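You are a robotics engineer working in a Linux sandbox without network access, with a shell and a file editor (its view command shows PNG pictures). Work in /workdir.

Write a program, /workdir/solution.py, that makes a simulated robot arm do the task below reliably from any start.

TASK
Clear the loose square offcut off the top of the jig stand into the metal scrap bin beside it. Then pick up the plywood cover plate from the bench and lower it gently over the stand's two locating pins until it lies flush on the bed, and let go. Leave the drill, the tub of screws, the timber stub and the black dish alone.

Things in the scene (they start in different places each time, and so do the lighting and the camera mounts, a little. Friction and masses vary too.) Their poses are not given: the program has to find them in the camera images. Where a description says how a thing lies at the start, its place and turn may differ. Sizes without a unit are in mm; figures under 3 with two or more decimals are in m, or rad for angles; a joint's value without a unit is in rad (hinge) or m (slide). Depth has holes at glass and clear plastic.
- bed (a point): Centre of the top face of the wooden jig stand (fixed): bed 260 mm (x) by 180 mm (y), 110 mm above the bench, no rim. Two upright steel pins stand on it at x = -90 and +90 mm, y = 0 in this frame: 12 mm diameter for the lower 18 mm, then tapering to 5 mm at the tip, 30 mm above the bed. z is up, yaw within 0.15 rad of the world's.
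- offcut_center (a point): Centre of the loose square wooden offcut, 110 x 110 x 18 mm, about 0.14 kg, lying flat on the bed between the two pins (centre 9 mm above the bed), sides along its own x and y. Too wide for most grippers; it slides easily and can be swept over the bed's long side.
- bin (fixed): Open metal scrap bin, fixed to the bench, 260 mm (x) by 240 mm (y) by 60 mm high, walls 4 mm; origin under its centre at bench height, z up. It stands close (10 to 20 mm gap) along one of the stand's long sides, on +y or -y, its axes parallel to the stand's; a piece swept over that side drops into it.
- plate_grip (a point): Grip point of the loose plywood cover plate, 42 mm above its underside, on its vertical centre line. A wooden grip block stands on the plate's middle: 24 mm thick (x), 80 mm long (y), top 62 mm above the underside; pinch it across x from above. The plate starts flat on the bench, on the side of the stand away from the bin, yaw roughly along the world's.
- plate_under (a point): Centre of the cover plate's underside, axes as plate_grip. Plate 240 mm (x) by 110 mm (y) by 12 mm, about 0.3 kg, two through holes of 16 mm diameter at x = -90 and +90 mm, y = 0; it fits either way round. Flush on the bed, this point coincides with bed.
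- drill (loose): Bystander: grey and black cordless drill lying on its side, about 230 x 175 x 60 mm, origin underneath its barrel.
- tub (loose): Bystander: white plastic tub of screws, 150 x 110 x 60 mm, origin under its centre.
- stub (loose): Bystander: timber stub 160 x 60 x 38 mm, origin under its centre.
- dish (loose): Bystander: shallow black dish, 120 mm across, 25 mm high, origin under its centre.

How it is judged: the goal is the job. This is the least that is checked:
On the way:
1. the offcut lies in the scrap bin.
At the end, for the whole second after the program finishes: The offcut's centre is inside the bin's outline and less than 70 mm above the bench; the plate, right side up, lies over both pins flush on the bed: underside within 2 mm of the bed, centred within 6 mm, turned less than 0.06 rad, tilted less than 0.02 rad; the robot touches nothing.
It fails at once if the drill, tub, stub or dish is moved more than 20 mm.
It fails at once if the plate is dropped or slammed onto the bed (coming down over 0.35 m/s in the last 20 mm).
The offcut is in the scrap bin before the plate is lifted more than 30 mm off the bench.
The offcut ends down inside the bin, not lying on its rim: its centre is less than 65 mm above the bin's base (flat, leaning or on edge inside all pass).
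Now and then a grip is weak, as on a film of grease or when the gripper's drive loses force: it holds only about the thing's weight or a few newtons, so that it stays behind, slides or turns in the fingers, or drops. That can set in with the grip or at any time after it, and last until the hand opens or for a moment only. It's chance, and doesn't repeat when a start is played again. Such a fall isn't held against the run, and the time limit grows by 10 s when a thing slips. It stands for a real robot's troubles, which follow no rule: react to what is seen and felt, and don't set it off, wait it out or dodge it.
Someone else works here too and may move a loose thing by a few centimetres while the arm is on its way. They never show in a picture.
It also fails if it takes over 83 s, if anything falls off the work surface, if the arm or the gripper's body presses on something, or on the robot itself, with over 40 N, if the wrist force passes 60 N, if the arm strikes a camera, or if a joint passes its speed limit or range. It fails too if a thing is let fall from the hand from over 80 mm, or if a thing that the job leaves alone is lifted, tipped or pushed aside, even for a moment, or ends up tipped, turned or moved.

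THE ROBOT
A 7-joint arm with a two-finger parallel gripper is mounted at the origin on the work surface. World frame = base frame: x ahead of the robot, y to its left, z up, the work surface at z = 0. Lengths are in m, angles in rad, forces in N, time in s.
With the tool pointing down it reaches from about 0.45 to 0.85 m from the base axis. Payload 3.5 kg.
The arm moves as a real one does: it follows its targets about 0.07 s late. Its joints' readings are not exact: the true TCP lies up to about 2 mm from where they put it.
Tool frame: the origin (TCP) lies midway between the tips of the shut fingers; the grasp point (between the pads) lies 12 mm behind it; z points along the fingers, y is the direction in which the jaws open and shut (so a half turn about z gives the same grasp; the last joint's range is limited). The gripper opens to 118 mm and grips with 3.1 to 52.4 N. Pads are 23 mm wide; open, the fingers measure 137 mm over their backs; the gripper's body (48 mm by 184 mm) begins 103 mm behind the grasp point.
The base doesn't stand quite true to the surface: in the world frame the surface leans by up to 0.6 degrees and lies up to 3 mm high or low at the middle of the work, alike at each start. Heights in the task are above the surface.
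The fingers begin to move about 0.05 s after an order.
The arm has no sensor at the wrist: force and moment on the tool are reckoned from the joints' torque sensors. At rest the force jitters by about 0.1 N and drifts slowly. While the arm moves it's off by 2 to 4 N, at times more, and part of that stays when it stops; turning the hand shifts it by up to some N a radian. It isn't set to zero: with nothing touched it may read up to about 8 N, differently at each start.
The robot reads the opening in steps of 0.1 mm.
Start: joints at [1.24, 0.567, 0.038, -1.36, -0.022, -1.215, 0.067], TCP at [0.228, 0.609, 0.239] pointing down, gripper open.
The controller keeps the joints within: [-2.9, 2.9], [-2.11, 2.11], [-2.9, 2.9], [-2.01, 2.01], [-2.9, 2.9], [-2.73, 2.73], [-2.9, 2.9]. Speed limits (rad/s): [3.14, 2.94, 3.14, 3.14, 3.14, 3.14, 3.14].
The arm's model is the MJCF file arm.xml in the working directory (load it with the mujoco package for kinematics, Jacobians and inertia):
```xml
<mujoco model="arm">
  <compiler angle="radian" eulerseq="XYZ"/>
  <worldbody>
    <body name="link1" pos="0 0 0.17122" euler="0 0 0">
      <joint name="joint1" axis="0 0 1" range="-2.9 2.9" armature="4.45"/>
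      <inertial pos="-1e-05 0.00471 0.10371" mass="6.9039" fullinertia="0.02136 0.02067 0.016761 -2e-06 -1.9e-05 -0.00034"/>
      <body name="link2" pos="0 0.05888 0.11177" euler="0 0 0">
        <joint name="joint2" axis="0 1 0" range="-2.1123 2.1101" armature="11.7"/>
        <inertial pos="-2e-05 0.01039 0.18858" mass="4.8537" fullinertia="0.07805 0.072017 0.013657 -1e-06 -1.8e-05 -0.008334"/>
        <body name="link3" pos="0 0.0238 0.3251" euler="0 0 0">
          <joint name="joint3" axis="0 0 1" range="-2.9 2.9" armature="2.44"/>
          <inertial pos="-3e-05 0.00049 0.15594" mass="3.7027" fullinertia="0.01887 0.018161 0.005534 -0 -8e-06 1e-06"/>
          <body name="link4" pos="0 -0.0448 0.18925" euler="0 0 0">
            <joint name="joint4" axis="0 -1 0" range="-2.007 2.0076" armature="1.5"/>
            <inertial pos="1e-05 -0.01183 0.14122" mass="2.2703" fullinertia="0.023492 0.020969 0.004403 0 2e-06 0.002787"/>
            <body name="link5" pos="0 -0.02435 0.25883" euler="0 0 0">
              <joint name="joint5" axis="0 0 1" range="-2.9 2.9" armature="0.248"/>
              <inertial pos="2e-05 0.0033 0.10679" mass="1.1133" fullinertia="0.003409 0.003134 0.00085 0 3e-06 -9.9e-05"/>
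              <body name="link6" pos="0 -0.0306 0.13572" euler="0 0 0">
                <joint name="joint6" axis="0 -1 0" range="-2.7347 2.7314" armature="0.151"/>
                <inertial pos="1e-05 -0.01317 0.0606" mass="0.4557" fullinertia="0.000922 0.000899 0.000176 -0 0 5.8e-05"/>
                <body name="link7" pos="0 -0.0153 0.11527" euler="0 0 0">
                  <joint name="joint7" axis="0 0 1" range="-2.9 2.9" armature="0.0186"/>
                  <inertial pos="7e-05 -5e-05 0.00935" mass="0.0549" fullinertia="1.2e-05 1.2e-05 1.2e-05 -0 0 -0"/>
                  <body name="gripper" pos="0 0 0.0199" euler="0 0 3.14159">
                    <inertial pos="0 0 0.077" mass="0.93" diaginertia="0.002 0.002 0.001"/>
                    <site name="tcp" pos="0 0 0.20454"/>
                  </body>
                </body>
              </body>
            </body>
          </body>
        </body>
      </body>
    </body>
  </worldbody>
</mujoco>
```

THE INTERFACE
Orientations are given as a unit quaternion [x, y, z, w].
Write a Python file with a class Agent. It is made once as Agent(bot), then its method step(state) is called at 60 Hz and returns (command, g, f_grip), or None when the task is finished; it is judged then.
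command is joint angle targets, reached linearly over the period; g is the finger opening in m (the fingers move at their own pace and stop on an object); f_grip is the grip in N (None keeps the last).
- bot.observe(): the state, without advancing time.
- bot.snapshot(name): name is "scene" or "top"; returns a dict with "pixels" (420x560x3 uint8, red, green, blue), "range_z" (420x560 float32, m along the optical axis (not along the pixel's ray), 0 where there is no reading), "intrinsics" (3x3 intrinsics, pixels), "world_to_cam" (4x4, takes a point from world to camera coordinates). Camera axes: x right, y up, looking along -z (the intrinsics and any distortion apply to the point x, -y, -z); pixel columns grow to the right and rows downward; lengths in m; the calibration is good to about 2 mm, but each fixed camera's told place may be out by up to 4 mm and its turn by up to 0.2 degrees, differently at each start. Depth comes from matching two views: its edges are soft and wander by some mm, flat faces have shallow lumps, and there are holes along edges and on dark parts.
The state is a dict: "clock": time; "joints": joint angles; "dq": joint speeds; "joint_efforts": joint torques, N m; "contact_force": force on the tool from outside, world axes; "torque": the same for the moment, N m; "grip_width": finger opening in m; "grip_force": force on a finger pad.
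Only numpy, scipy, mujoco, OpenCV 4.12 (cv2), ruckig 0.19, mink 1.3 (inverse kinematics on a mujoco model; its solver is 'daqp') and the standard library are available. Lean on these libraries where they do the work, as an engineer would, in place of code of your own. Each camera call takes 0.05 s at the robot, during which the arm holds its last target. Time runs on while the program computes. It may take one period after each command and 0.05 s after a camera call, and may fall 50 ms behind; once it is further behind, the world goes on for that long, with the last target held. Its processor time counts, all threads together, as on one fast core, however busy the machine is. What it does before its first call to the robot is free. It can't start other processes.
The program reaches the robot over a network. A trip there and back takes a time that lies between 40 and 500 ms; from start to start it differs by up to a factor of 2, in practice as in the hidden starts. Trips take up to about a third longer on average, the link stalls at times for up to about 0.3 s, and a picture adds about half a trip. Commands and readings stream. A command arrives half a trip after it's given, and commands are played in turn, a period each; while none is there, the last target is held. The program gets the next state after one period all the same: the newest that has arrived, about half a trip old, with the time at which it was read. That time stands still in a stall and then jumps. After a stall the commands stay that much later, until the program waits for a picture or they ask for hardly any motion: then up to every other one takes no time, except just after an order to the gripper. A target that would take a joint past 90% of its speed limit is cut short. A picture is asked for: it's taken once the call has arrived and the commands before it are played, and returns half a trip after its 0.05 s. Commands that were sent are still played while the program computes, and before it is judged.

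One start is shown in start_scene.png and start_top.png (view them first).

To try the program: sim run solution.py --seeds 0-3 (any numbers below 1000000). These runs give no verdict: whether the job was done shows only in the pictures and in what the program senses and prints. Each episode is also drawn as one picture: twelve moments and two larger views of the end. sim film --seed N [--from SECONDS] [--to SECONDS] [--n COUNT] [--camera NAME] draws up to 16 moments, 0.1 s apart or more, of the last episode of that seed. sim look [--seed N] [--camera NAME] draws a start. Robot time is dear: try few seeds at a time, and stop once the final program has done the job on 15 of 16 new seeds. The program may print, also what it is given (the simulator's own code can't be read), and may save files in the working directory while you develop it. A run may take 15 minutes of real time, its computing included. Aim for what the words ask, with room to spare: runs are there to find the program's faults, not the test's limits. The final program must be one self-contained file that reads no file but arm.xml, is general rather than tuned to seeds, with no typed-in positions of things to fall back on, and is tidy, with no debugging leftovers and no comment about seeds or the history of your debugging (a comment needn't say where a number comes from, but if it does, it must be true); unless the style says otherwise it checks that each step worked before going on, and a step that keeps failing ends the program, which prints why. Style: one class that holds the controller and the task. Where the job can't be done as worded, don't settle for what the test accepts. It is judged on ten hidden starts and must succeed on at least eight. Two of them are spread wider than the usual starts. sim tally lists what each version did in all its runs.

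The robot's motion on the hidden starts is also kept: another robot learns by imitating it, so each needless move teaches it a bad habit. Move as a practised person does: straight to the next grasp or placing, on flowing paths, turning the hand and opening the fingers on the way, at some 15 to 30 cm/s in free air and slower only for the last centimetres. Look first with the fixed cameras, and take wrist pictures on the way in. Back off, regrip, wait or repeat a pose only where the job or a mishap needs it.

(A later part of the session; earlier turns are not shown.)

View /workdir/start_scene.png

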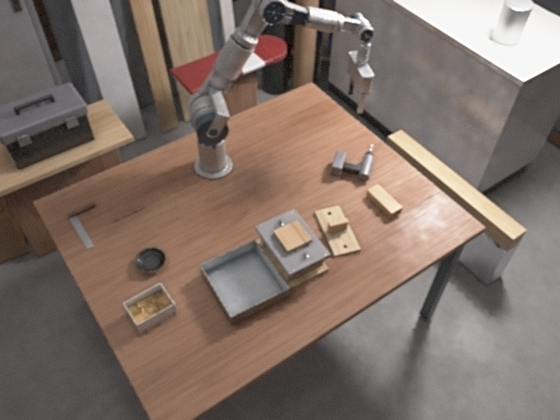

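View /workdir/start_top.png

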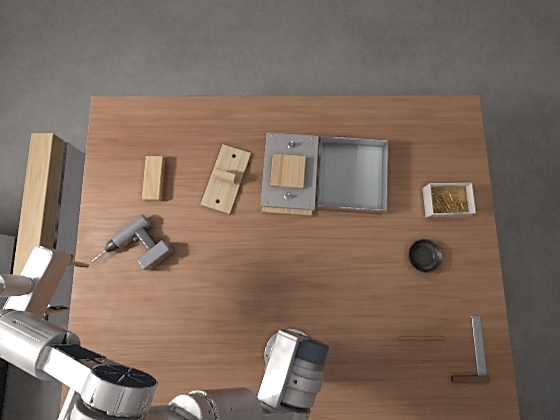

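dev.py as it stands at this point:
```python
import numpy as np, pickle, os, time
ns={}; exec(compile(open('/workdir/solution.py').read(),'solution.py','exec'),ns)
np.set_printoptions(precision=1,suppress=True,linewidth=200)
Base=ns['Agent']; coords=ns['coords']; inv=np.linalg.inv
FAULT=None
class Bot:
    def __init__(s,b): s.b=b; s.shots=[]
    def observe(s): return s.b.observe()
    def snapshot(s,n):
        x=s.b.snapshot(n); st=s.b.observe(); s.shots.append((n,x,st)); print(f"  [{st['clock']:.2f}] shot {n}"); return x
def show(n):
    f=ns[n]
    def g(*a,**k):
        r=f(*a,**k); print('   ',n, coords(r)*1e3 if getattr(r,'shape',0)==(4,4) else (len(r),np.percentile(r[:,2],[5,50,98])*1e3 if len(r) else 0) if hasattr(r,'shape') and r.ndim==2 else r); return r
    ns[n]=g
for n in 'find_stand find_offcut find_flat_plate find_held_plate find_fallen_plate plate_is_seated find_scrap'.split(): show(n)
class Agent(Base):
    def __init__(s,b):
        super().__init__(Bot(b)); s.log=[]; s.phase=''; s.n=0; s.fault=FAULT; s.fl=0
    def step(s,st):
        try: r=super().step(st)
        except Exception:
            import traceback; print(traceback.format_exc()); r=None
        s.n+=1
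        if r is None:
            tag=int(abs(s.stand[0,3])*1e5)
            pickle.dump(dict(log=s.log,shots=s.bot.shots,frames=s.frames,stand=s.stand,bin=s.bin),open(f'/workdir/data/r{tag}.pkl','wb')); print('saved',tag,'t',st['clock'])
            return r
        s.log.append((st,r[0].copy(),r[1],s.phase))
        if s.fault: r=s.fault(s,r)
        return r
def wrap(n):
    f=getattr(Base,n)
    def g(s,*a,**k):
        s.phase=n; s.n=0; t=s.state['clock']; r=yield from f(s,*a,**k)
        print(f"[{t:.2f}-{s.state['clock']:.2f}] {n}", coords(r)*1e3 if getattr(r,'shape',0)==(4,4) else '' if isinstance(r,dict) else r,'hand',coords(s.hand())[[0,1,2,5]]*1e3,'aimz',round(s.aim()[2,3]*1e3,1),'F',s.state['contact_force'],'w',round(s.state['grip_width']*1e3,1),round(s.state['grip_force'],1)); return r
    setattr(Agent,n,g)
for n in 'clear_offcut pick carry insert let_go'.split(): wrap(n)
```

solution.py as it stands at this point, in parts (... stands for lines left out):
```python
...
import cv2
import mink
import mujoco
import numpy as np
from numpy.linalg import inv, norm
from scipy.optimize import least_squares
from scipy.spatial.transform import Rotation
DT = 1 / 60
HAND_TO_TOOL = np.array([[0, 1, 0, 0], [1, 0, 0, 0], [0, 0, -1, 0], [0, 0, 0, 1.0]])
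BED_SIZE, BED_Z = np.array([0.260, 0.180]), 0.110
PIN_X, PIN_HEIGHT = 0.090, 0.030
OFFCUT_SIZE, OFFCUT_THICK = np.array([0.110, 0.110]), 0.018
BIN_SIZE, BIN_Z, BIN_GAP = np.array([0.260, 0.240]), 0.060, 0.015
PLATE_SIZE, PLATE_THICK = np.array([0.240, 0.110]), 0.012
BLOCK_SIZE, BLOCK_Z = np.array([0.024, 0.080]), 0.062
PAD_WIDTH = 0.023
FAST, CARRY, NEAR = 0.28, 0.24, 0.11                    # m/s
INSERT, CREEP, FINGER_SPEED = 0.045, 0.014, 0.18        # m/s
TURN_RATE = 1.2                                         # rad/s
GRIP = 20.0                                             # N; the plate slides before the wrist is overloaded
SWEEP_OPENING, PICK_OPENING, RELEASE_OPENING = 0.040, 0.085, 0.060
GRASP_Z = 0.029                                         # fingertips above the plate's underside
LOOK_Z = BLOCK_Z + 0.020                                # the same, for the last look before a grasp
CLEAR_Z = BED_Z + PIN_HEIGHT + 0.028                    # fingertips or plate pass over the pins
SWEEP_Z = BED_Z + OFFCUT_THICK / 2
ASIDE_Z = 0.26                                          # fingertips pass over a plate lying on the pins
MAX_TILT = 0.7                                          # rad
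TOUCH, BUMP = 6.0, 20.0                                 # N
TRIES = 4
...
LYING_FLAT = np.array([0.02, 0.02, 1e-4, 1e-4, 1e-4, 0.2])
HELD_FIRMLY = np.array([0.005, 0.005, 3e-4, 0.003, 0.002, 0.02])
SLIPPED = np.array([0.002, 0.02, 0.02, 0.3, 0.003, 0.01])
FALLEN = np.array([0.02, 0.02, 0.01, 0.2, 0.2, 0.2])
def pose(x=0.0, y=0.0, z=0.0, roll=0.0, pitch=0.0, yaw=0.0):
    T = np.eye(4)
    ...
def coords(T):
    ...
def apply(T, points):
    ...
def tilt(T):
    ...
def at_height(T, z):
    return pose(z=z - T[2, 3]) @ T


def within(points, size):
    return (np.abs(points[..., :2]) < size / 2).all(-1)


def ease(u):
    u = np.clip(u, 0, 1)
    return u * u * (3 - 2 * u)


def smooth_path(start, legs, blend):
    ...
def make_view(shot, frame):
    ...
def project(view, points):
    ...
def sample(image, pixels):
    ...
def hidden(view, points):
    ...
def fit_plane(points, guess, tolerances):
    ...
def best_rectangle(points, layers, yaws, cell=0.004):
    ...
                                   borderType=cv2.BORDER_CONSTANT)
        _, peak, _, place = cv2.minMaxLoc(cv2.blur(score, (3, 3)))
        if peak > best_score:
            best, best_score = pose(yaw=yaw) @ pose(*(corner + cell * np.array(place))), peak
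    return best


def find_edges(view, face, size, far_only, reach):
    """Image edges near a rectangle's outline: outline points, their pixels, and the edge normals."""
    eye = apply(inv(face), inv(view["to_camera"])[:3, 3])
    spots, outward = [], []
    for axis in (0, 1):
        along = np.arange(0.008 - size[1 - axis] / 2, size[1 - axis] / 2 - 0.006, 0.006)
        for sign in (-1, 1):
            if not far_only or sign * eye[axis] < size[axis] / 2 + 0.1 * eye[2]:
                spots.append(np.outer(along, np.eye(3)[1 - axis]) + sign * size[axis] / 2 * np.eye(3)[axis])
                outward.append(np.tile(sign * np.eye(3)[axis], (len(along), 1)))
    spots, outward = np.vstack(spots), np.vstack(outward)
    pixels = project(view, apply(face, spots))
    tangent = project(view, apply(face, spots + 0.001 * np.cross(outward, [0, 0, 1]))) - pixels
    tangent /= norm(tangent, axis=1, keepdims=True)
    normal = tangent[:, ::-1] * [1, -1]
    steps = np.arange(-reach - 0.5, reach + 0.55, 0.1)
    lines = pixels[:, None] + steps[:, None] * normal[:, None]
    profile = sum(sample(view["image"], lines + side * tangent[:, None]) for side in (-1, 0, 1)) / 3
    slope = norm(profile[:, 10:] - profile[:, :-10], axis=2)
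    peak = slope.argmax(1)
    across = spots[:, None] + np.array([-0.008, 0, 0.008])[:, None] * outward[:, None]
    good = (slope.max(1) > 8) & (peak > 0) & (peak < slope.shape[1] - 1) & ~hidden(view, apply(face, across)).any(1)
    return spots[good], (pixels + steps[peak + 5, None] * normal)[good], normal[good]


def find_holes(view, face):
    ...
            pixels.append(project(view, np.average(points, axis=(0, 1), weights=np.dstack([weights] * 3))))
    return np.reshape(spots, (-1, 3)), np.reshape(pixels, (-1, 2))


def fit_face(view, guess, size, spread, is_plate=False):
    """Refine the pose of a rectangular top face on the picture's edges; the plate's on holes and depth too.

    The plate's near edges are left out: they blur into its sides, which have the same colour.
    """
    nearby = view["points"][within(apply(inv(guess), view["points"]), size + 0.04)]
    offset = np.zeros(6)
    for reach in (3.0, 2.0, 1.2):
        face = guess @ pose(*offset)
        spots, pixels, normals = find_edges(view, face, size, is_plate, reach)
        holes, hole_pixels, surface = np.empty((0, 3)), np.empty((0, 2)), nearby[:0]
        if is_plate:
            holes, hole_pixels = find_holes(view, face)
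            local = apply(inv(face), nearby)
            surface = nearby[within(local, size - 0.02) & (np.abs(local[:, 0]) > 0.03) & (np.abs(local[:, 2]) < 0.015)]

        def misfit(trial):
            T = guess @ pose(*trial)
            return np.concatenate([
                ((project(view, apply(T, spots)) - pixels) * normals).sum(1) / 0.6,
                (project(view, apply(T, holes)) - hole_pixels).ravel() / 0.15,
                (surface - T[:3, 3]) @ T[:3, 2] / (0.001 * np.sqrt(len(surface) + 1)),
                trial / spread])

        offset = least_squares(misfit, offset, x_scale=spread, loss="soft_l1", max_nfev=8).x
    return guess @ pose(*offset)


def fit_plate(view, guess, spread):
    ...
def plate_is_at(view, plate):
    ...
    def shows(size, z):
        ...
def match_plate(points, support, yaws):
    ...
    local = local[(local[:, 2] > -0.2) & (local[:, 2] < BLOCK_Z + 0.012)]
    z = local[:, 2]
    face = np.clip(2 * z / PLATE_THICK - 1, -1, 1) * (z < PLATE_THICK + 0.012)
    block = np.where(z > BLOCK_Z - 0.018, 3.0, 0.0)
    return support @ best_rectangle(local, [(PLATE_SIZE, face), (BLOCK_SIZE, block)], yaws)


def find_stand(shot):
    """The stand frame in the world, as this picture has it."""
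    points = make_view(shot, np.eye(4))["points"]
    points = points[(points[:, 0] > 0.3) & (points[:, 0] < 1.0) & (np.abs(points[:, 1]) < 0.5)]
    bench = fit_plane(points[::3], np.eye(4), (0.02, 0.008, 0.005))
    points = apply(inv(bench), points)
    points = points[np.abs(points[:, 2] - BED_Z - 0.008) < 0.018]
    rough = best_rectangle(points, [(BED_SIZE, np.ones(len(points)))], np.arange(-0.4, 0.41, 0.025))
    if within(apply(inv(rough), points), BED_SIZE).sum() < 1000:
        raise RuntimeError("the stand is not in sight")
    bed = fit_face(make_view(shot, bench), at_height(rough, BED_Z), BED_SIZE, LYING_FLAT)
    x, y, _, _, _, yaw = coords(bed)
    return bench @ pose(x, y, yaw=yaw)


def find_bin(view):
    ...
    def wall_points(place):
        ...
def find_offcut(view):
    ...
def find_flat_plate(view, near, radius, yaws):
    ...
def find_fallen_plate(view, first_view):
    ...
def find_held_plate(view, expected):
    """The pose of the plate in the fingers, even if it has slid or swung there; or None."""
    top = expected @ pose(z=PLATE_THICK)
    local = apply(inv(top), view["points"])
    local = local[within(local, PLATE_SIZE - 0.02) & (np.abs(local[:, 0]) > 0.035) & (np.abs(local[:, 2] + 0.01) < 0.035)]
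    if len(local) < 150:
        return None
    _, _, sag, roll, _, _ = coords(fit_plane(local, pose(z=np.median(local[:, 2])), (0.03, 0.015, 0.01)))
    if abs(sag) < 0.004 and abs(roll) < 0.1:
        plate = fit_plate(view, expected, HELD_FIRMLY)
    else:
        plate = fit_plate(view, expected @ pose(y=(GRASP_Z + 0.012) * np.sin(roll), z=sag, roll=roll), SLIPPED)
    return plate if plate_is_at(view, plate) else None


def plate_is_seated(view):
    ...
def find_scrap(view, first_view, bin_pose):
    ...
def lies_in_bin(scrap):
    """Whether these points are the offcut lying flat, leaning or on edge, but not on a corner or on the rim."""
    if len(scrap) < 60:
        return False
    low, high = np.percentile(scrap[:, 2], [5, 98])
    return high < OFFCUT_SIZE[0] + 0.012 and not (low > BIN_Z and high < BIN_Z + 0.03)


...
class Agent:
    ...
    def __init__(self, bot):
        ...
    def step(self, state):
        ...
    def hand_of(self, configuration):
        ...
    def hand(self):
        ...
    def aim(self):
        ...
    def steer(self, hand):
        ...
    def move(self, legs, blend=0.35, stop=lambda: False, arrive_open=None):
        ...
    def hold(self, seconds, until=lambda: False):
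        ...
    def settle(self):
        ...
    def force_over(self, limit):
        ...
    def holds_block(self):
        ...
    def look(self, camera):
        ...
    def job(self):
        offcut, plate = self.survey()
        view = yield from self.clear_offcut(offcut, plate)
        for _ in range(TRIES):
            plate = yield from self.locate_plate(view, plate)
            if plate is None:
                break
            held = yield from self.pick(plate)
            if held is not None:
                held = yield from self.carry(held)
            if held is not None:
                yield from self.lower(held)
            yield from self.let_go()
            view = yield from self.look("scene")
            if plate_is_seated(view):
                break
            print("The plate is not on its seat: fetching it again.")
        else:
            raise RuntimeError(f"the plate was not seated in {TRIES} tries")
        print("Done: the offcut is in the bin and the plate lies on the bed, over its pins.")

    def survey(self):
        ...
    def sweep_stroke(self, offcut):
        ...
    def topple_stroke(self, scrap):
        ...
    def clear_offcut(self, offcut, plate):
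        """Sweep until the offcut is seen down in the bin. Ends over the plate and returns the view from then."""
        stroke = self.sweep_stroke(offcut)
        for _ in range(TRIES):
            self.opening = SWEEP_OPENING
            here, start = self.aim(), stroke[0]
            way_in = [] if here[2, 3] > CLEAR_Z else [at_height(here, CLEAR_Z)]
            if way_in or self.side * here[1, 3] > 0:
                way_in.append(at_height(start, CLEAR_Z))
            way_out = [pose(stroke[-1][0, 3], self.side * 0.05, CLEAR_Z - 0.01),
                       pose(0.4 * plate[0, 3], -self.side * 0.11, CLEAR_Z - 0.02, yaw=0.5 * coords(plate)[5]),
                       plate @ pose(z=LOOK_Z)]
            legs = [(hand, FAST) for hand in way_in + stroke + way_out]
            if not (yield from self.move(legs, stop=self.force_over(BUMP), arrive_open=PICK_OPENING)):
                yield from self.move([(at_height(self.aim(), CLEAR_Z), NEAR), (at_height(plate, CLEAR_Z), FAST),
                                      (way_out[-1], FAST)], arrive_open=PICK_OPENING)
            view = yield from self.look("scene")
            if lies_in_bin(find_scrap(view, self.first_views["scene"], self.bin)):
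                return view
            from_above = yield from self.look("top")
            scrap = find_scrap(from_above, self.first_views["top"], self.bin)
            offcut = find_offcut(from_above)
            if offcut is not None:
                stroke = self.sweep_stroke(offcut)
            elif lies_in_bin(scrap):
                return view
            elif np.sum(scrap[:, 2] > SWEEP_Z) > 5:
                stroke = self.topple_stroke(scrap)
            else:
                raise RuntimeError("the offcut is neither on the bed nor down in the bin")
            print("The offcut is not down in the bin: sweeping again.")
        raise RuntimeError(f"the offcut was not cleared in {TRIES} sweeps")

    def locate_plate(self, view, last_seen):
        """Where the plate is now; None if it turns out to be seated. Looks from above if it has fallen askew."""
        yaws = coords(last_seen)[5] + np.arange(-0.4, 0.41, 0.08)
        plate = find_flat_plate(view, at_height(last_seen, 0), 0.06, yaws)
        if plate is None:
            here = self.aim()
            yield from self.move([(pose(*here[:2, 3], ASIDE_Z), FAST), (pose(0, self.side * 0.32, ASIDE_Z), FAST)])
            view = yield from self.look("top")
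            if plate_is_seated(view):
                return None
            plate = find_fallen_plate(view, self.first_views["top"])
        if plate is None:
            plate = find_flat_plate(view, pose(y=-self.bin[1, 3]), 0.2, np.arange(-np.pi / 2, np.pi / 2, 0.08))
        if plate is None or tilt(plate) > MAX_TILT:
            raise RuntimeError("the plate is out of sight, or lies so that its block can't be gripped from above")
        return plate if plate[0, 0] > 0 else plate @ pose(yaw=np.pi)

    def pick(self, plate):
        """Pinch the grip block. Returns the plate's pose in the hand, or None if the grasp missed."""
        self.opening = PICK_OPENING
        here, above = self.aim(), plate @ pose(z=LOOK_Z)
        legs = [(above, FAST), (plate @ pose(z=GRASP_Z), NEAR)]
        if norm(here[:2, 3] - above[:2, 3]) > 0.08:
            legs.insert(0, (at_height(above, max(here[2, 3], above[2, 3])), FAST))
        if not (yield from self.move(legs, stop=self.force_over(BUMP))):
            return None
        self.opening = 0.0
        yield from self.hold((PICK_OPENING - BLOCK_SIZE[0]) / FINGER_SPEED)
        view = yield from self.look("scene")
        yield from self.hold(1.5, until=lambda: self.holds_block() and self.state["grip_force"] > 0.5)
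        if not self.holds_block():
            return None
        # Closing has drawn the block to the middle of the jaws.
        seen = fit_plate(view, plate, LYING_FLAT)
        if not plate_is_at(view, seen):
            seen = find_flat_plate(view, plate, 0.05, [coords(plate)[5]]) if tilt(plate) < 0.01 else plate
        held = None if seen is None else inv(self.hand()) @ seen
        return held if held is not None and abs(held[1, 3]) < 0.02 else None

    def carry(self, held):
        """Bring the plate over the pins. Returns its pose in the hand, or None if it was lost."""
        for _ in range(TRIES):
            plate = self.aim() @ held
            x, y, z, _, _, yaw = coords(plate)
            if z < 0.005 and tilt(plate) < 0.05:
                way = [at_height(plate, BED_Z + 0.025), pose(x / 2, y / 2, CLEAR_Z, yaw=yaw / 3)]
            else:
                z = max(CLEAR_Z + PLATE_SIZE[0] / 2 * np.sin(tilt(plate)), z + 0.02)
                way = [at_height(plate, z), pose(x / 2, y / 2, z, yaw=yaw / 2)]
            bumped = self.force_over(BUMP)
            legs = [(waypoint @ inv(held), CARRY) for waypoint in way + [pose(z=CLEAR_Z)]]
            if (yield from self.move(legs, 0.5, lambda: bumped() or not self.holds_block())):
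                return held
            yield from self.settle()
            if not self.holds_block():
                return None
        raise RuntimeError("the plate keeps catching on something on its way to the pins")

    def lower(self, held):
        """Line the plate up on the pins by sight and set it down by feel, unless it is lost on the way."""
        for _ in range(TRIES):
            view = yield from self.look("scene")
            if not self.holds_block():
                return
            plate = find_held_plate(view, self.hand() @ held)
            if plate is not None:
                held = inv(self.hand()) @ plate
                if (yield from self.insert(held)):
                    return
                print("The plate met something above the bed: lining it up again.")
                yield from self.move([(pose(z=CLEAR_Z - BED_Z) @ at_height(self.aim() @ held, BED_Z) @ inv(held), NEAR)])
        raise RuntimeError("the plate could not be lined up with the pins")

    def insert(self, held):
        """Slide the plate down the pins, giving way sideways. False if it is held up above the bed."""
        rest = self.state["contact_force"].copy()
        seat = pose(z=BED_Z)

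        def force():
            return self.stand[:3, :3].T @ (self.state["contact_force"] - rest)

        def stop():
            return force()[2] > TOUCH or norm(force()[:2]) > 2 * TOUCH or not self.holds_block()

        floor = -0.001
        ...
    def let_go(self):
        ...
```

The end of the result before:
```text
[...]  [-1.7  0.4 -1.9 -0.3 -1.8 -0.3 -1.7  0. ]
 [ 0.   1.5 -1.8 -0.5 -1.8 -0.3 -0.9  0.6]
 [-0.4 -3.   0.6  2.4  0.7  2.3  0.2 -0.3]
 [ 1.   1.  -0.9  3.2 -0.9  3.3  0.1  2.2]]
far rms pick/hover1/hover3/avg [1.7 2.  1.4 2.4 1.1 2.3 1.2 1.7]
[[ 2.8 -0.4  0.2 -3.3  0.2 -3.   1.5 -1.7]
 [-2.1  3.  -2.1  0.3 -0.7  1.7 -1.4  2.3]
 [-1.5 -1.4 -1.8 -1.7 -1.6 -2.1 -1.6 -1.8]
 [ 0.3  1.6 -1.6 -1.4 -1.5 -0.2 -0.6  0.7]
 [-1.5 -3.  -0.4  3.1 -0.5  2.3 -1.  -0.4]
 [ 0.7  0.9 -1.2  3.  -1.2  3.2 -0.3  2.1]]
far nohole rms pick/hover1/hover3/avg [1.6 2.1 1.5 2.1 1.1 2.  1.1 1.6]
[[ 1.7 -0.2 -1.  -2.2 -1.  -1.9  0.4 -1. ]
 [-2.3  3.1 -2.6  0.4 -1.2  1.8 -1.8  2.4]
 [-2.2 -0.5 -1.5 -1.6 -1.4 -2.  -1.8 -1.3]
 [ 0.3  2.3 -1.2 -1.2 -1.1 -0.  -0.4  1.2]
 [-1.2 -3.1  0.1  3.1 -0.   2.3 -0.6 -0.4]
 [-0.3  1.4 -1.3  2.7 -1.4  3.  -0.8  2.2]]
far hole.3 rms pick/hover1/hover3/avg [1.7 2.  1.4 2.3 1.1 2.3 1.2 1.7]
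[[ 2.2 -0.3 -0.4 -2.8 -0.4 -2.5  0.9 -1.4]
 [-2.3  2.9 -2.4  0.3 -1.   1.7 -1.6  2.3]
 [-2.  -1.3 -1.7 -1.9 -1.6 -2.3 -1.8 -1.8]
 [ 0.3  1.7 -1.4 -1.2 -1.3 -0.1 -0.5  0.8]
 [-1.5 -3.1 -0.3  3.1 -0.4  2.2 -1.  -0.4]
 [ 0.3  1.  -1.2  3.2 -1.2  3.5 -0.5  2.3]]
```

```bash
cd /workdir; python - <<'E'
s=open('solution.py').read()
def R(a,b):
    global s
    assert s.count(a)==1,(s.count(a),a); s=s.replace(a,b)
R('''    The plate's near edges are left out: they blur into its sides, which have the same colour.
''','''    Near edges can blur into the sides below them, so the far edges lead. The near ones count
    only in the last, narrow search, and never for the plate, whose sides have its top's colour.
''')
R("for reach in (3.0, 2.0, 1.2):","for reach, far_only in (3.0, True), (1.6, True), (0.9, is_plate):")
R("find_edges(view, face, size, is_plate, reach)","find_edges(view, face, size, far_only, reach)")
R("/ 0.15,","/ 0.25,")
R('''        plate = fit_plate(view, expected, HELD_FIRMLY)
''','''        plate = halfway(expected, fit_plate(view, expected, HELD_FIRMLY))
''')
R("def ease(u):",'''def halfway(A, B):
    return A @ pose(*coords(inv(A) @ B) / 2)


def in_jaws(held):
    """The plate's pose in the hand, without the turns that the flat pads rule out."""
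    return pose(*coords(held)[:4])


def ease(u):''')
R("if len(scrap) < 60:","if len(scrap) < 30:")
R('''            if lies_in_bin(find_scrap(view, self.first_views["scene"], self.bin)):
''','''            if find_offcut(view) is None and lies_in_bin(find_scrap(view, self.first_views["scene"], self.bin)):
''')
R("plate = find_flat_plate(view, at_height(last_seen, 0), 0.06, yaws)","plate = find_flat_plate(view, at_height(last_seen, 0), 0.08, yaws)")
a=s.index("        yield from self.hold(1.5, until=lambda: self.holds_block() and");b=s.index("            bumped = self.force_over(BUMP)")
s=s[:a]+'''        yield from self.hold(0.3, until=lambda: self.state["grip_force"] > GRIP / 2)
        if not self.holds_block() or self.state["grip_force"] < GRIP / 2:
            return None
        if tilt(plate) > 0.01:
            return pose(z=-GRASP_Z)
        seen = fit_plate(view, plate, LYING_FLAT)
        if not plate_is_at(view, seen):
            seen = find_flat_plate(view, plate, 0.05, [coords(self.hand())[5]])
        if seen is None or norm((seen - self.hand())[:2, 3]) > 0.02:
            return None
        # The block is midway between the jaws, so an offset across them is an error in the stand's place.
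        across = (inv(self.hand()) @ seen)[0, 3] * self.hand()[:3, 0]
        self.stand = self.stand @ pose(*-across)
        self.frames["scene"] = halfway(self.frames["scene"], self.frames["scene"] @ find_bed(view, np.eye(4)))
        return in_jaws(inv(self.hand()) @ seen)

    def way_to_pins(self, plate):
        """Plate poses that lead from `plate`, clear of the stand, to above the pins."""
        x, y, z, _, _, yaw = coords(plate)
        corners = apply(plate, np.array([[1, 1, 0], [1, -1, 0], [-1, 1, 0], [-1, -1, 0]]) * np.r_[PLATE_SIZE / 2, 0])
        droop = z - corners[:, 2].min()
        if z > BED_Z - 0.01:
            z = max(CLEAR_Z + droop, z + 0.02)
            return [at_height(plate, z), pose(x / 2, y / 2, z, yaw=yaw / 2), pose(z=CLEAR_Z)]
        overlap = np.clip(BED_SIZE[1] / 2 + 0.012 - (np.sign(y) * corners[:, 1]).min(), 0, 0.06)
        plate = pose(y=np.sign(y) * overlap, z=overlap / 2) @ plate
        return [plate, at_height(plate, BED_Z + 0.025 + droop),
                pose(x / 2, y / 2, CLEAR_Z + droop / 2, yaw=yaw / 3), pose(z=CLEAR_Z)]

    def carry(self, held):
        """Bring the plate over the pins. False if it was lost on the way."""
        for _ in range(TRIES):
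'''+s[b:]
R("for waypoint in way + [pose(z=CLEAR_Z)]]","for waypoint in self.way_to_pins(self.aim() @ held)]")
R('''not self.holds_block())):
                return held
            yield from self.settle()
            if not self.holds_block():
                return None''','''not self.holds_block())):
                return True
            yield from self.settle()
            if not self.holds_block():
                return False''')
R('''            if held is not None:
                held = yield from self.carry(held)
            if held is not None:
''','''            if held is not None and (yield from self.carry(held)):
''')
R('''    bed = fit_face(make_view(shot, bench), at_height(rough, BED_Z), BED_SIZE, LYING_FLAT)
    x, y, _, _, _, yaw = coords(bed)
    return bench @ pose(x, y, yaw=yaw)
''','''    return bench @ find_bed(make_view(shot, bench), rough)
''')
R("def find_stand(shot):",'''def find_bed(view, rough):
    """The stand frame within the view's frame, refined on the bed's outline."""
    x, y, _, _, _, yaw = coords(fit_face(view, at_height(rough, BED_Z), BED_SIZE, LYING_FLAT))
    return pose(x, y, yaw=yaw)


def find_stand(shot):''')
a=s.index("    def lower(self");b=s.index("        def force():")
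s=s[:a]+'''    def lower(self, held):
        """Line the plate up on the pins by sight and set it down by feel, unless it is lost on the way."""
        # If it lands on the pins' tips, search along the line of sight, where the camera is least sure.
        eye = inv(self.first_views["scene"]["to_camera"])[:2, 3]
        for shift in (0.0, 0.0, -0.004, 0.004):
            view = yield from self.look("scene")
            if not self.holds_block():
                return
            plate = find_held_plate(view, self.hand() @ held)
            if plate is not None:
                held = in_jaws(inv(self.hand()) @ plate)
            if (yield from self.insert(held, pose(*(shift * eye / norm(eye)), BED_Z))):
                return
            print("The plate met something above the bed: lining it up again.")
            yield from self.move([(at_height(self.aim() @ held, CLEAR_Z) @ inv(held), NEAR)])
        raise RuntimeError("the plate could not be lined up with the pins")

    def insert(self, held, seat):
        """Slide the plate down the pins, giving way sideways. False if it is held up above the bed."""
        rest = self.state["contact_force"].copy()

'''+s[b:]
open('solution.py','w').write(s)
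E
sed -i "s/find_stand find_offcut/find_offcut/; s/print(f\"  \[{st\['clock'\]:.2f}\] shot {n}\"); //" dev.py; sim run dev.py --seeds 6-13
```

```text
seed 6: ran (15.66 s, 0.33 s of it while the program computed)
  peaks (forces smoothed over 0.04 s; joint_speed as a share of its limit): {'wrist_N': 12.96, 'joint_speed': 0.27}
  printed:
        find_offcut [  0.8  -5.1 128.    0.   -0.   20.7]
        find_flat_plate [  10.2 -229.8   -0.    -0.    -0.   240.3]
        find_offcut None
        find_scrap (503, array([15.6, 23.7, 83.4]))
    [0.00-6.58] clear_offcut  hand [   9.9 -229.9   83.7  238.8] aimz 82.0 F [-4.8  4.1 -0.1] w 85.1 0.0
        find_flat_plate [  15.2 -225.    -0.     0.     0.   273. ]
    [6.58-8.33] pick [ -0.   -0.2 -28.1  -0.3   0.    0. ] hand [  20.8 -223.3   28.   274. ] aimz 29.0 F [-3.1  5.1  4.4] w 23.9 19.9
    [8.33-10.37] carry True hand [  4.1 -32.9 197.6  15.9] aimz 196.1 F [-3.9  2.6 -2.8] w 23.9 19.9
        find_held_plate [ -4.9  -0.9 168.6   0.8  -0.2  -2.3]
    [10.86-12.89] insert True hand [  3.6   1.1 137.5   2.3] aimz 137.1 F [-3.4  9.1  9.7] w 23.9 20.0
    [12.89-13.76] let_go None hand [ -1.2  -1.6 161.   -0.4] aimz 200.1 F [-2.3  3.9 -0.2] w 60.0 0.0
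        plate_is_seated True
    Done: the offcut is in the bin and the plate lies on the bed, over its pins.
    saved 49279 t 13.7833
seed 7: ran (15.56 s, 0.33 s of it while the program computed)
  peaks (forces smoothed over 0.04 s; joint_speed as a share of its limit): {'wrist_N': 12.75, 'joint_speed': 0.24}
  printed:
        find_offcut [ -2.5  18.8 128.   -0.    0.   86.1]
        find_flat_plate [  -8.9  229.6   -0.     0.    -0.  -154. ]
        find_offcut None
        find_scrap (625, array([13.5, 19.2, 30. ]))
    [0.00-6.09] clear_offcut  hand [  -8.9  228.1   83.5 -156.8] aimz 82.0 F [ 0.2 -2.3  0.6] w 85.1 0.0
        find_flat_plate [  -8.   229.3   -0.    -0.     0.  -158.5]
    [6.09-7.85] pick [ -0.   -0.3 -28.3   0.    0.    0. ] hand [  -5.9  229.5   28.3 -156.7] aimz 29.0 F [ 1.7 -1.7  4.8] w 23.9 20.0
    [7.85-9.93] carry True hand [ -1.2  39.  197.7 -10.8] aimz 196.3 F [ 1.8 -1.  -1.4] w 23.9 20.0
        find_held_plate [ -1.5   0.4 168.5   1.2  -0.2  -6.1]
    [10.46-12.72] insert True hand [  0.8   0.2 137.5   1.1] aimz 137.2 F [-3.3  2.  13.3] w 23.9 20.0
    [12.72-13.57] let_go None hand [ -4.   -0.3 152.3  -2.8] aimz 200.2 F [ 1.5 -3.  -0.7] w 60.0 0.0
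        plate_is_seated True
    Done: the offcut is in the bin and the plate lies on the bed, over its pins.
    saved 47319 t 13.6167
seed 8: ran (15.81 s, 0.37 s of it while the program computed)
  peaks (forces smoothed over 0.04 s; joint_speed as a share of its limit): {'wrist_N': 8.99, 'joint_speed': 0.23}
  printed:
        find_offcut [  8.5 -18.4 128.    0.   -0.  -41.7]
        find_flat_plate [ -24.6 -225.8   -0.    -0.    -0.  -170.8]
        find_offcut None
        find_scrap (512, array([16. , 22.3, 42.1]))
    [0.00-6.78] clear_offcut  hand [ -24.  -227.2   84.2 -171.6] aimz 82.0 F [ 1.5 -1.9  2. ] w 85.1 0.0
        find_flat_plate [ -20.1 -224.2    0.    -0.    -0.  -130.9]
    [6.78-8.55] pick [  0.   -0.2 -27.9  -0.4   0.    0. ] hand [ -14.5 -224.7   27.9 -130.4] aimz 29.0 F [ 0.5 -1.3  4.2] w 23.9 19.9
    [8.55-10.62] carry True hand [ -2.2 -23.  199.4 -11.2] aimz 195.9 F [ 2.4 -0.2  2.2] w 23.9 19.9
        find_held_plate [ -1.3   1.1 168.3  -2.2  -0.8  -1.4]
    [11.02-13.10] insert True hand [  1.6  -0.6 137.7   0.4] aimz 136.9 F [ 1.9  4.3 10.3] w 23.9 20.0
    [13.10-13.93] let_go None hand [ -2.5  -2.2 164.   -0.9] aimz 199.9 F [1.7 0.9 2. ] w 60.0 0.0
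        plate_is_seated True
    Done: the offcut is in the bin and the plate lies on the bed, over its pins.
    saved 58865 t 13.9917
seed 9: ran (15.97 s, 0.26 s of it while the program computed)
  peaks (forces smoothed over 0.04 s; joint_speed as a share of its limit): {'wrist_N': 10.26, 'joint_speed': 0.34}
  printed:
        find_offcut [  4.9  23.9 128.   -0.   -0.  -74.2]
        find_flat_plate [ -28.4 -226.6   -0.    -0.    -0.  -303.9]
        find_offcut None
        find_scrap (570, array([13.3, 18.2, 68.5]))
    [0.00-6.85] clear_offcut  hand [ -28.2 -225.6   83.1 -302.9] aimz 82.0 F [-2.3 -0.3 -2.3] w 85.1 0.0
        find_flat_plate [ -28.7 -225.4   -0.     0.     0.  -290.9]
    [6.85-8.60] pick [  0.   -0.1 -27.9  -0.3   0.    0. ] hand [ -27.1 -225.9   27.9 -290.9] aimz 29.0 F [-1.8 -0.9 -2.5] w 23.9 20.0
    [8.60-10.62] carry True hand [ -3.7 -23.  197.4 -20.8] aimz 195.9 F [-1.9 -0.6 -6.1] w 23.9 19.9
        find_held_plate [  0.7   0.5 169.4  -2.8  -1.5  -9.7]
    [11.14-13.17] insert True hand [ -1.   -0.7 137.3   0.4] aimz 137.0 F [-6.2  0.8  6.2] w 23.9 20.0
    [13.17-14.00] let_go None hand [ -4.7  -0.4 152.   -0.2] aimz 200.0 F [-2.1 -0.  -4. ] w 60.0 0.0
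        plate_is_seated True
    Done: the offcut is in the bin and the plate lies on the bed, over its pins.
    saved 48415 t 14.0833
seed 10: ran (14.72 s, 0.31 s of it while the program computed)
  peaks (forces smoothed over 0.04 s; joint_speed as a share of its limit): {'wrist_N': 7.86, 'joint_speed': 0.23}
  printed:
        find_offcut [   3.5   16.4  128.    -0.    -0.  -143.5]
        find_flat_plate [   0.   221.6   -0.     0.    -0.  -114.2]
        find_offcut None
        find_scrap (633, array([13.8, 18.9, 52.5]))
    [0.00-5.94] clear_offcut  hand [  -0.2  220.3   82.4 -115.6] aimz 82.0 F [-0.4  4.   2.6] w 85.1 0.0
        find_flat_plate [  -0.2  222.3    0.    -0.     0.  -113. ]
    [5.94-7.62] pick [ -0.   -0.3 -28.3   0.2   0.    0. ] hand [  -0.6  222.4   28.3 -112.7] aimz 29.0 F [1.5 5.4 4.7] w 23.9 20.0
    [7.62-9.61] carry True hand [ -1.   15.8 198.4  -1.1] aimz 196.3 F [ 0.3  5.4 -2.9] w 23.9 20.0
        find_held_plate [ -0.3  -0.9 168.5  -0.9  -0.1  -3.2]
    [10.03-11.97] insert True hand [  0.1   0.3 138.4   0.1] aimz 137.4 F [-1.7  5.4 11.2] w 23.9 20.0
    [11.97-12.78] let_go None hand [ -2.9  -0.8 168.4  -0. ] aimz 200.4 F [2.3 3.8 2.9] w 60.0 0.0
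        plate_is_seated True
    Done: the offcut is in the bin and the plate lies on the bed, over its pins.
    saved 61291 t 12.8833
seed 11: ran (16.13 s, 0.21 s of it while the program computed)
  peaks (forces smoothed over 0.04 s; joint_speed as a share of its limit): {'wrist_N': 11.79, 'joint_speed': 0.42}
  printed:
        find_offcut [ -2.4  -3.2 128.    0.    0.  210.8]
        find_flat_plate [  27.  -223.7   -0.    -0.    -0.     6.4]
        find_offcut None
        find_scrap (530, array([13.6, 20.1, 54.4]))
    [0.00-6.78] clear_offcut  hand [  28.3 -223.3   83.9    7.1] aimz 82.0 F [-2.2  2.6 -1.4] w 85.1 0.0
        find_flat_plate [  25.6 -224.7   -0.     0.     0.    35.8]
    [6.78-8.55] pick [ -0.    2.2 -28.3   0.5   0.    0. ] hand [  21.8 -224.9   28.2   36.4] aimz 29.0 F [-0.1  0.3 -3. ] w 24.0 19.8
    [8.55-10.54] carry True hand [  4.6 -48.8 196.7  -5.8] aimz 196.3 F [-0.6  0.2 -5.7] w 24.0 19.8
        find_held_plate [ -1.5   0.6 168.    0.2  -0.6 -12. ]
    [11.15-13.24] insert True hand [  0.7  -2.7 137.7   0.4] aimz 137.4 F [-5.8  6.6  8.9] w 23.9 20.0
    [13.24-14.07] let_go None hand [ -4.3  -4.5 149.6  -2.1] aimz 200.4 F [-1.1  0.7 -2.6] w 60.0 0.0
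        plate_is_seated True
    Done: the offcut is in the bin and the plate lies on the bed, over its pins.
    saved 45417 t 14.1333
seed 12: ran (15.07 s, 0.32 s of it while the program computed)
  peaks (forces smoothed over 0.04 s; joint_speed as a share of its limit): {'wrist_N': 9.06, 'joint_speed': 0.37}
  printed:
        find_offcut [ -1.4   1.5 128.    0.   -0.  268.9]
        find_flat_plate [ -5.3 222.5  -0.    0.   -0.   27. ]
        find_offcut None
        find_scrap (588, array([13.5, 19.3, 26.1]))
    [0.00-5.80] clear_offcut  hand [ -5.5 221.5  82.4  25.4] aimz 82.0 F [ 0.9  2.3 -1.2] w 85.1 0.0
        find_flat_plate [ -4.6 223.2   0.   -0.   -0.   27.7]
    [5.80-7.59] pick [  0.    0.  -27.9   0.9   0.    0. ] hand [ -0.6 223.1  27.9  27.9] aimz 29.0 F [2.6 4.3 1.3] w 23.9 20.0
    [7.59-9.65] carry True hand [ -0.7  32.  197.2   8.3] aimz 195.9 F [ 1.   3.6 -4.2] w 23.9 20.0
        find_held_plate [ -1.2  -1.  168.2  -0.5   0.6  -1.2]
    [10.16-12.22] insert True hand [  1.3   0.3 137.4  -0. ] aimz 137.0 F [1.5 5.5 9.7] w 23.9 20.0
    [12.22-13.07] let_go None hand [ -4.2  -0.5 154.6  -0.8] aimz 200.0 F [-0.1  3.9 -3.6] w 60.0 0.0
        plate_is_seated True
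    Done: the offcut is in the bin and the plate lies on the bed, over its pins.
    saved 44451 t 13.1417
seed 13: ran (16.38 s, 0.3 s of it while the program computed)
  peaks (forces smoothed over 0.04 s; joint_speed as a share of its limit): {'wrist_N': 13.66, 'joint_speed': 0.27}
  printed:
        find_offcut [ -1.6  15.7 128.   -0.    0.   10.1]
        find_flat_plate [-17.8 228.3  -0.    0.   -0.  221.3]
        find_offcut None
        find_scrap (645, array([13.1, 18. , 24. ]))
    [0.00-6.47] clear_offcut  hand [-18.  228.7  83.2 223.1] aimz 82.0 F [-0.9  6.6  3.6] w 85.1 0.0
        find_flat_plate [-16.6 230.2  -0.    0.    0.  220.8]
    [6.47-8.47] pick [  0.   -0.  -28.1   0.2   0.    0. ] hand [-11.5 231.3  28.1 220.8] aimz 29.0 F [0.4 6.4 4.1] w 23.9 20.0
    [8.47-10.56] carry True hand [  0.6  52.3 198.4  34.9] aimz 196.1 F [-0.2  5.1 -0.5] w 23.9 20.0
        find_held_plate [ -2.6   1.4 168.1   0.9   0.1  -4.9]
    [11.21-13.30] insert True hand [  1.9  -0.3 137.5   1.6] aimz 137.0 F [-4.8 12.2 15. ] w 23.9 20.0
    [13.30-14.11] let_go None hand [  1.8  -2.1 137.2  -1.1] aimz 200.0 F [-1.6  5.9  3.9] w 59.9 0.0
        plate_is_seated True
    Done: the offcut is in the bin and the plate lies on the bed, over its pins.
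    saved 52597 t 14.1833
seed 6 drawn, picture: /workdir/pics/film_20_6.png
seed 7 drawn, picture: /workdir/pics/film_20_7.png
seed 8 drawn, picture: /workdir/pics/film_20_8.png
seed 9 drawn, picture: /workdir/pics/film_20_9.png
seed 10 drawn, picture: /workdir/pics/film_20_10.png
seed 11 drawn, picture: /workdir/pics/film_20_11.png
seed 12 drawn, picture: /workdir/pics/film_20_12.png
seed 13 drawn, picture: /workdir/pics/film_20_13.png
8 run
```

```bash
cd /workdir; cat > a4.py <<'E'
from solution import *
import pickle,sys
np.set_printoptions(precision=1,suppress=True,linewidth=200)
rows=[]
for t in sys.argv[1:]:
    D=pickle.load(open(f'data/r{t}.pkl','rb'));V=[make_view(s,D['frames'][n]) for n,s,_ in D['shots']]
    p=find_flat_plate(V[0],pose(y=-D['bin'][1,3]),.15,np.arange(-1.1,1.1,.08));row=[]
    for v in V[1:4]:
        q=fit_plate(v,p,LYING_FLAT);f=q@pose(z=.012);u,w=project(v,p[:3,3]).astype(int)
        print(t,coords(p)[[0,1,5]]*1e3,coords(q)[[0,1,5]]*1e3,coords(find_flat_plate(v,p,.08,coords(p)[5]+np.arange(-.4,.41,.08)))[[0,1,5]]*1e3)
        im=cv2.resize(v['image'].astype('u1')[w-40:w+35,u-40:u+40,::-1],None,fx=7,fy=7,interpolation=cv2.INTER_CUBIC)
        P=lambda x:tuple(np.rint((x-[u-40,w-40]+.5)*7).astype(int).tolist())
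        for x in find_edges(v,f,PLATE_SIZE,True,1.6)[1]: cv2.circle(im,P(x),2,(0,0,255),-1)
        for x in find_holes(v,f)[1]: cv2.circle(im,P(x),2,(0,255,0),-1)
        row.append(im)
    rows.append(np.hstack(row))
cv2.imwrite('z.png',np.vstack(rows))
E
python a4.py 58865 45417 49279
```

View /workdir/z.png

```text
58865 [ -24.6 -225.8 -170.8] [ -20.5 -223.3 -152.1] [ -20.5 -223.3 -151.8]
58865 [ -24.6 -225.8 -170.8] [ -21.3 -224.9 -133.8] [ -21.3 -224.9 -134.3]
58865 [ -24.6 -225.8 -170.8] [ -15.5 -225.3 -123.6] [ -15.6 -225.4 -122.3]
45417 [  27.  -223.7    6.4] [  25.6 -223.2    6. ] [  25.7 -223.1    5.1]
45417 [  27.  -223.7    6.4] [  24.4 -225.    34.3] [  24.9 -224.9   31.8]
Traceback (most recent call last):
  File "/workdir/a4.py", line 10, in <module>
    print(t,coords(p)[[0,1,5]]*1e3,coords(q)[[0,1,5]]*1e3,coords(find_flat_plate(v,p,.08,coords(p)[5]+np.arange(-.4,.41,.08)))[[0,1,5]]*1e3)
                                                          ~~~~~~^^^^^^^^^^^^^^^^^^^^^^^^^^^^^^^^^^^^^^^^^^^^^^^^^^^^^^^^^^^^^^
  File "/workdir/solution.py", line 58, in coords
    return np.r_[T[:3, 3], Rotation.from_matrix(T[:3, :3]).as_euler("xyz")]
                 ~^^^^^^^
TypeError: 'NoneType' object is not subscriptable
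```

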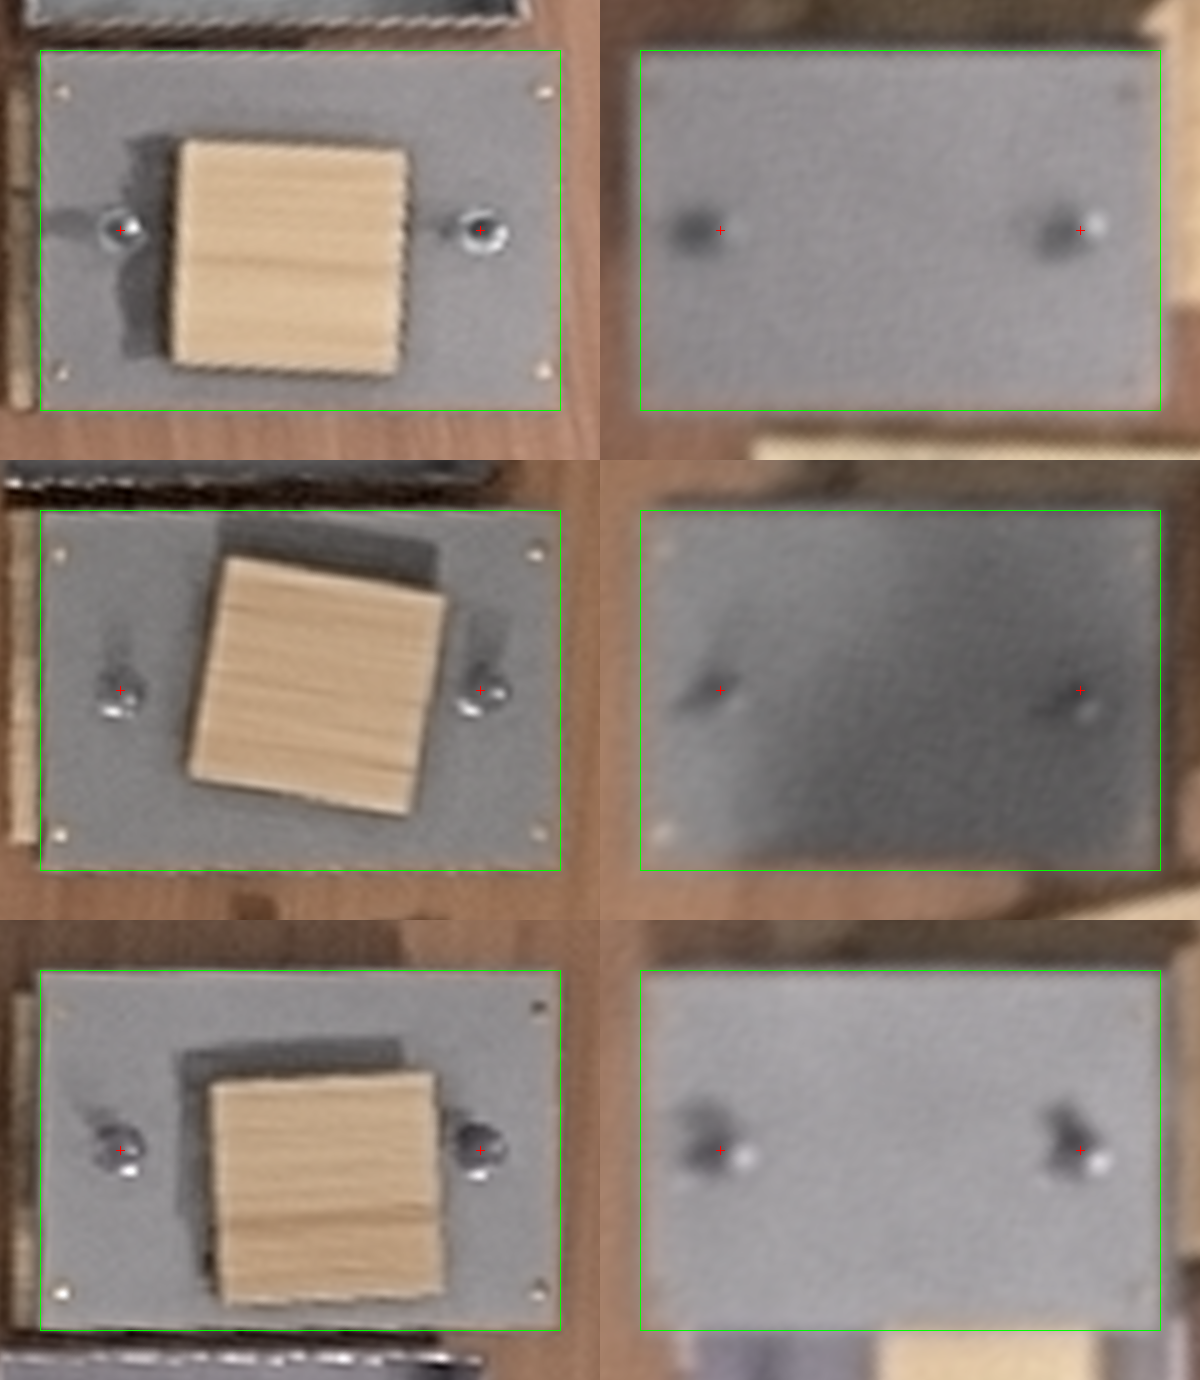

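```bash
cd /workdir; sed -i 's/,coords(find_flat_plate(v,p,.08,coords(p)\[5\]+np.arange(-.4,.41,.08)))\[\[0,1,5\]\]\*1e3)/,plate_is_at(v,q),find_flat_plate(v,p,.08,coords(p)[5]+np.arange(-.4,.41,.08)) is not None)/' a4.py; python a4.py 58865 45417 49279
```

View /workdir/z.png

```text
58865 [ -24.6 -225.8 -170.8] [ -20.5 -223.3 -152.1] True True
58865 [ -24.6 -225.8 -170.8] [ -21.3 -224.9 -133.8] True True
58865 [ -24.6 -225.8 -170.8] [ -15.5 -225.3 -123.6] True True
45417 [  27.  -223.7    6.4] [  25.6 -223.2    6. ] True True
45417 [  27.  -223.7    6.4] [  24.4 -225.    34.3] True True
45417 [  27.  -223.7    6.4] [  20.8 -222.8   16.5] True False
49279 [  10.2 -229.8  240.3] [  13.5 -226.1  262. ] True True
49279 [  10.2 -229.8  240.3] [  13.2 -225.8  264.1] True True
49279 [  10.2 -229.8  240.3] [  18.9 -224.4  277.1] True True
```

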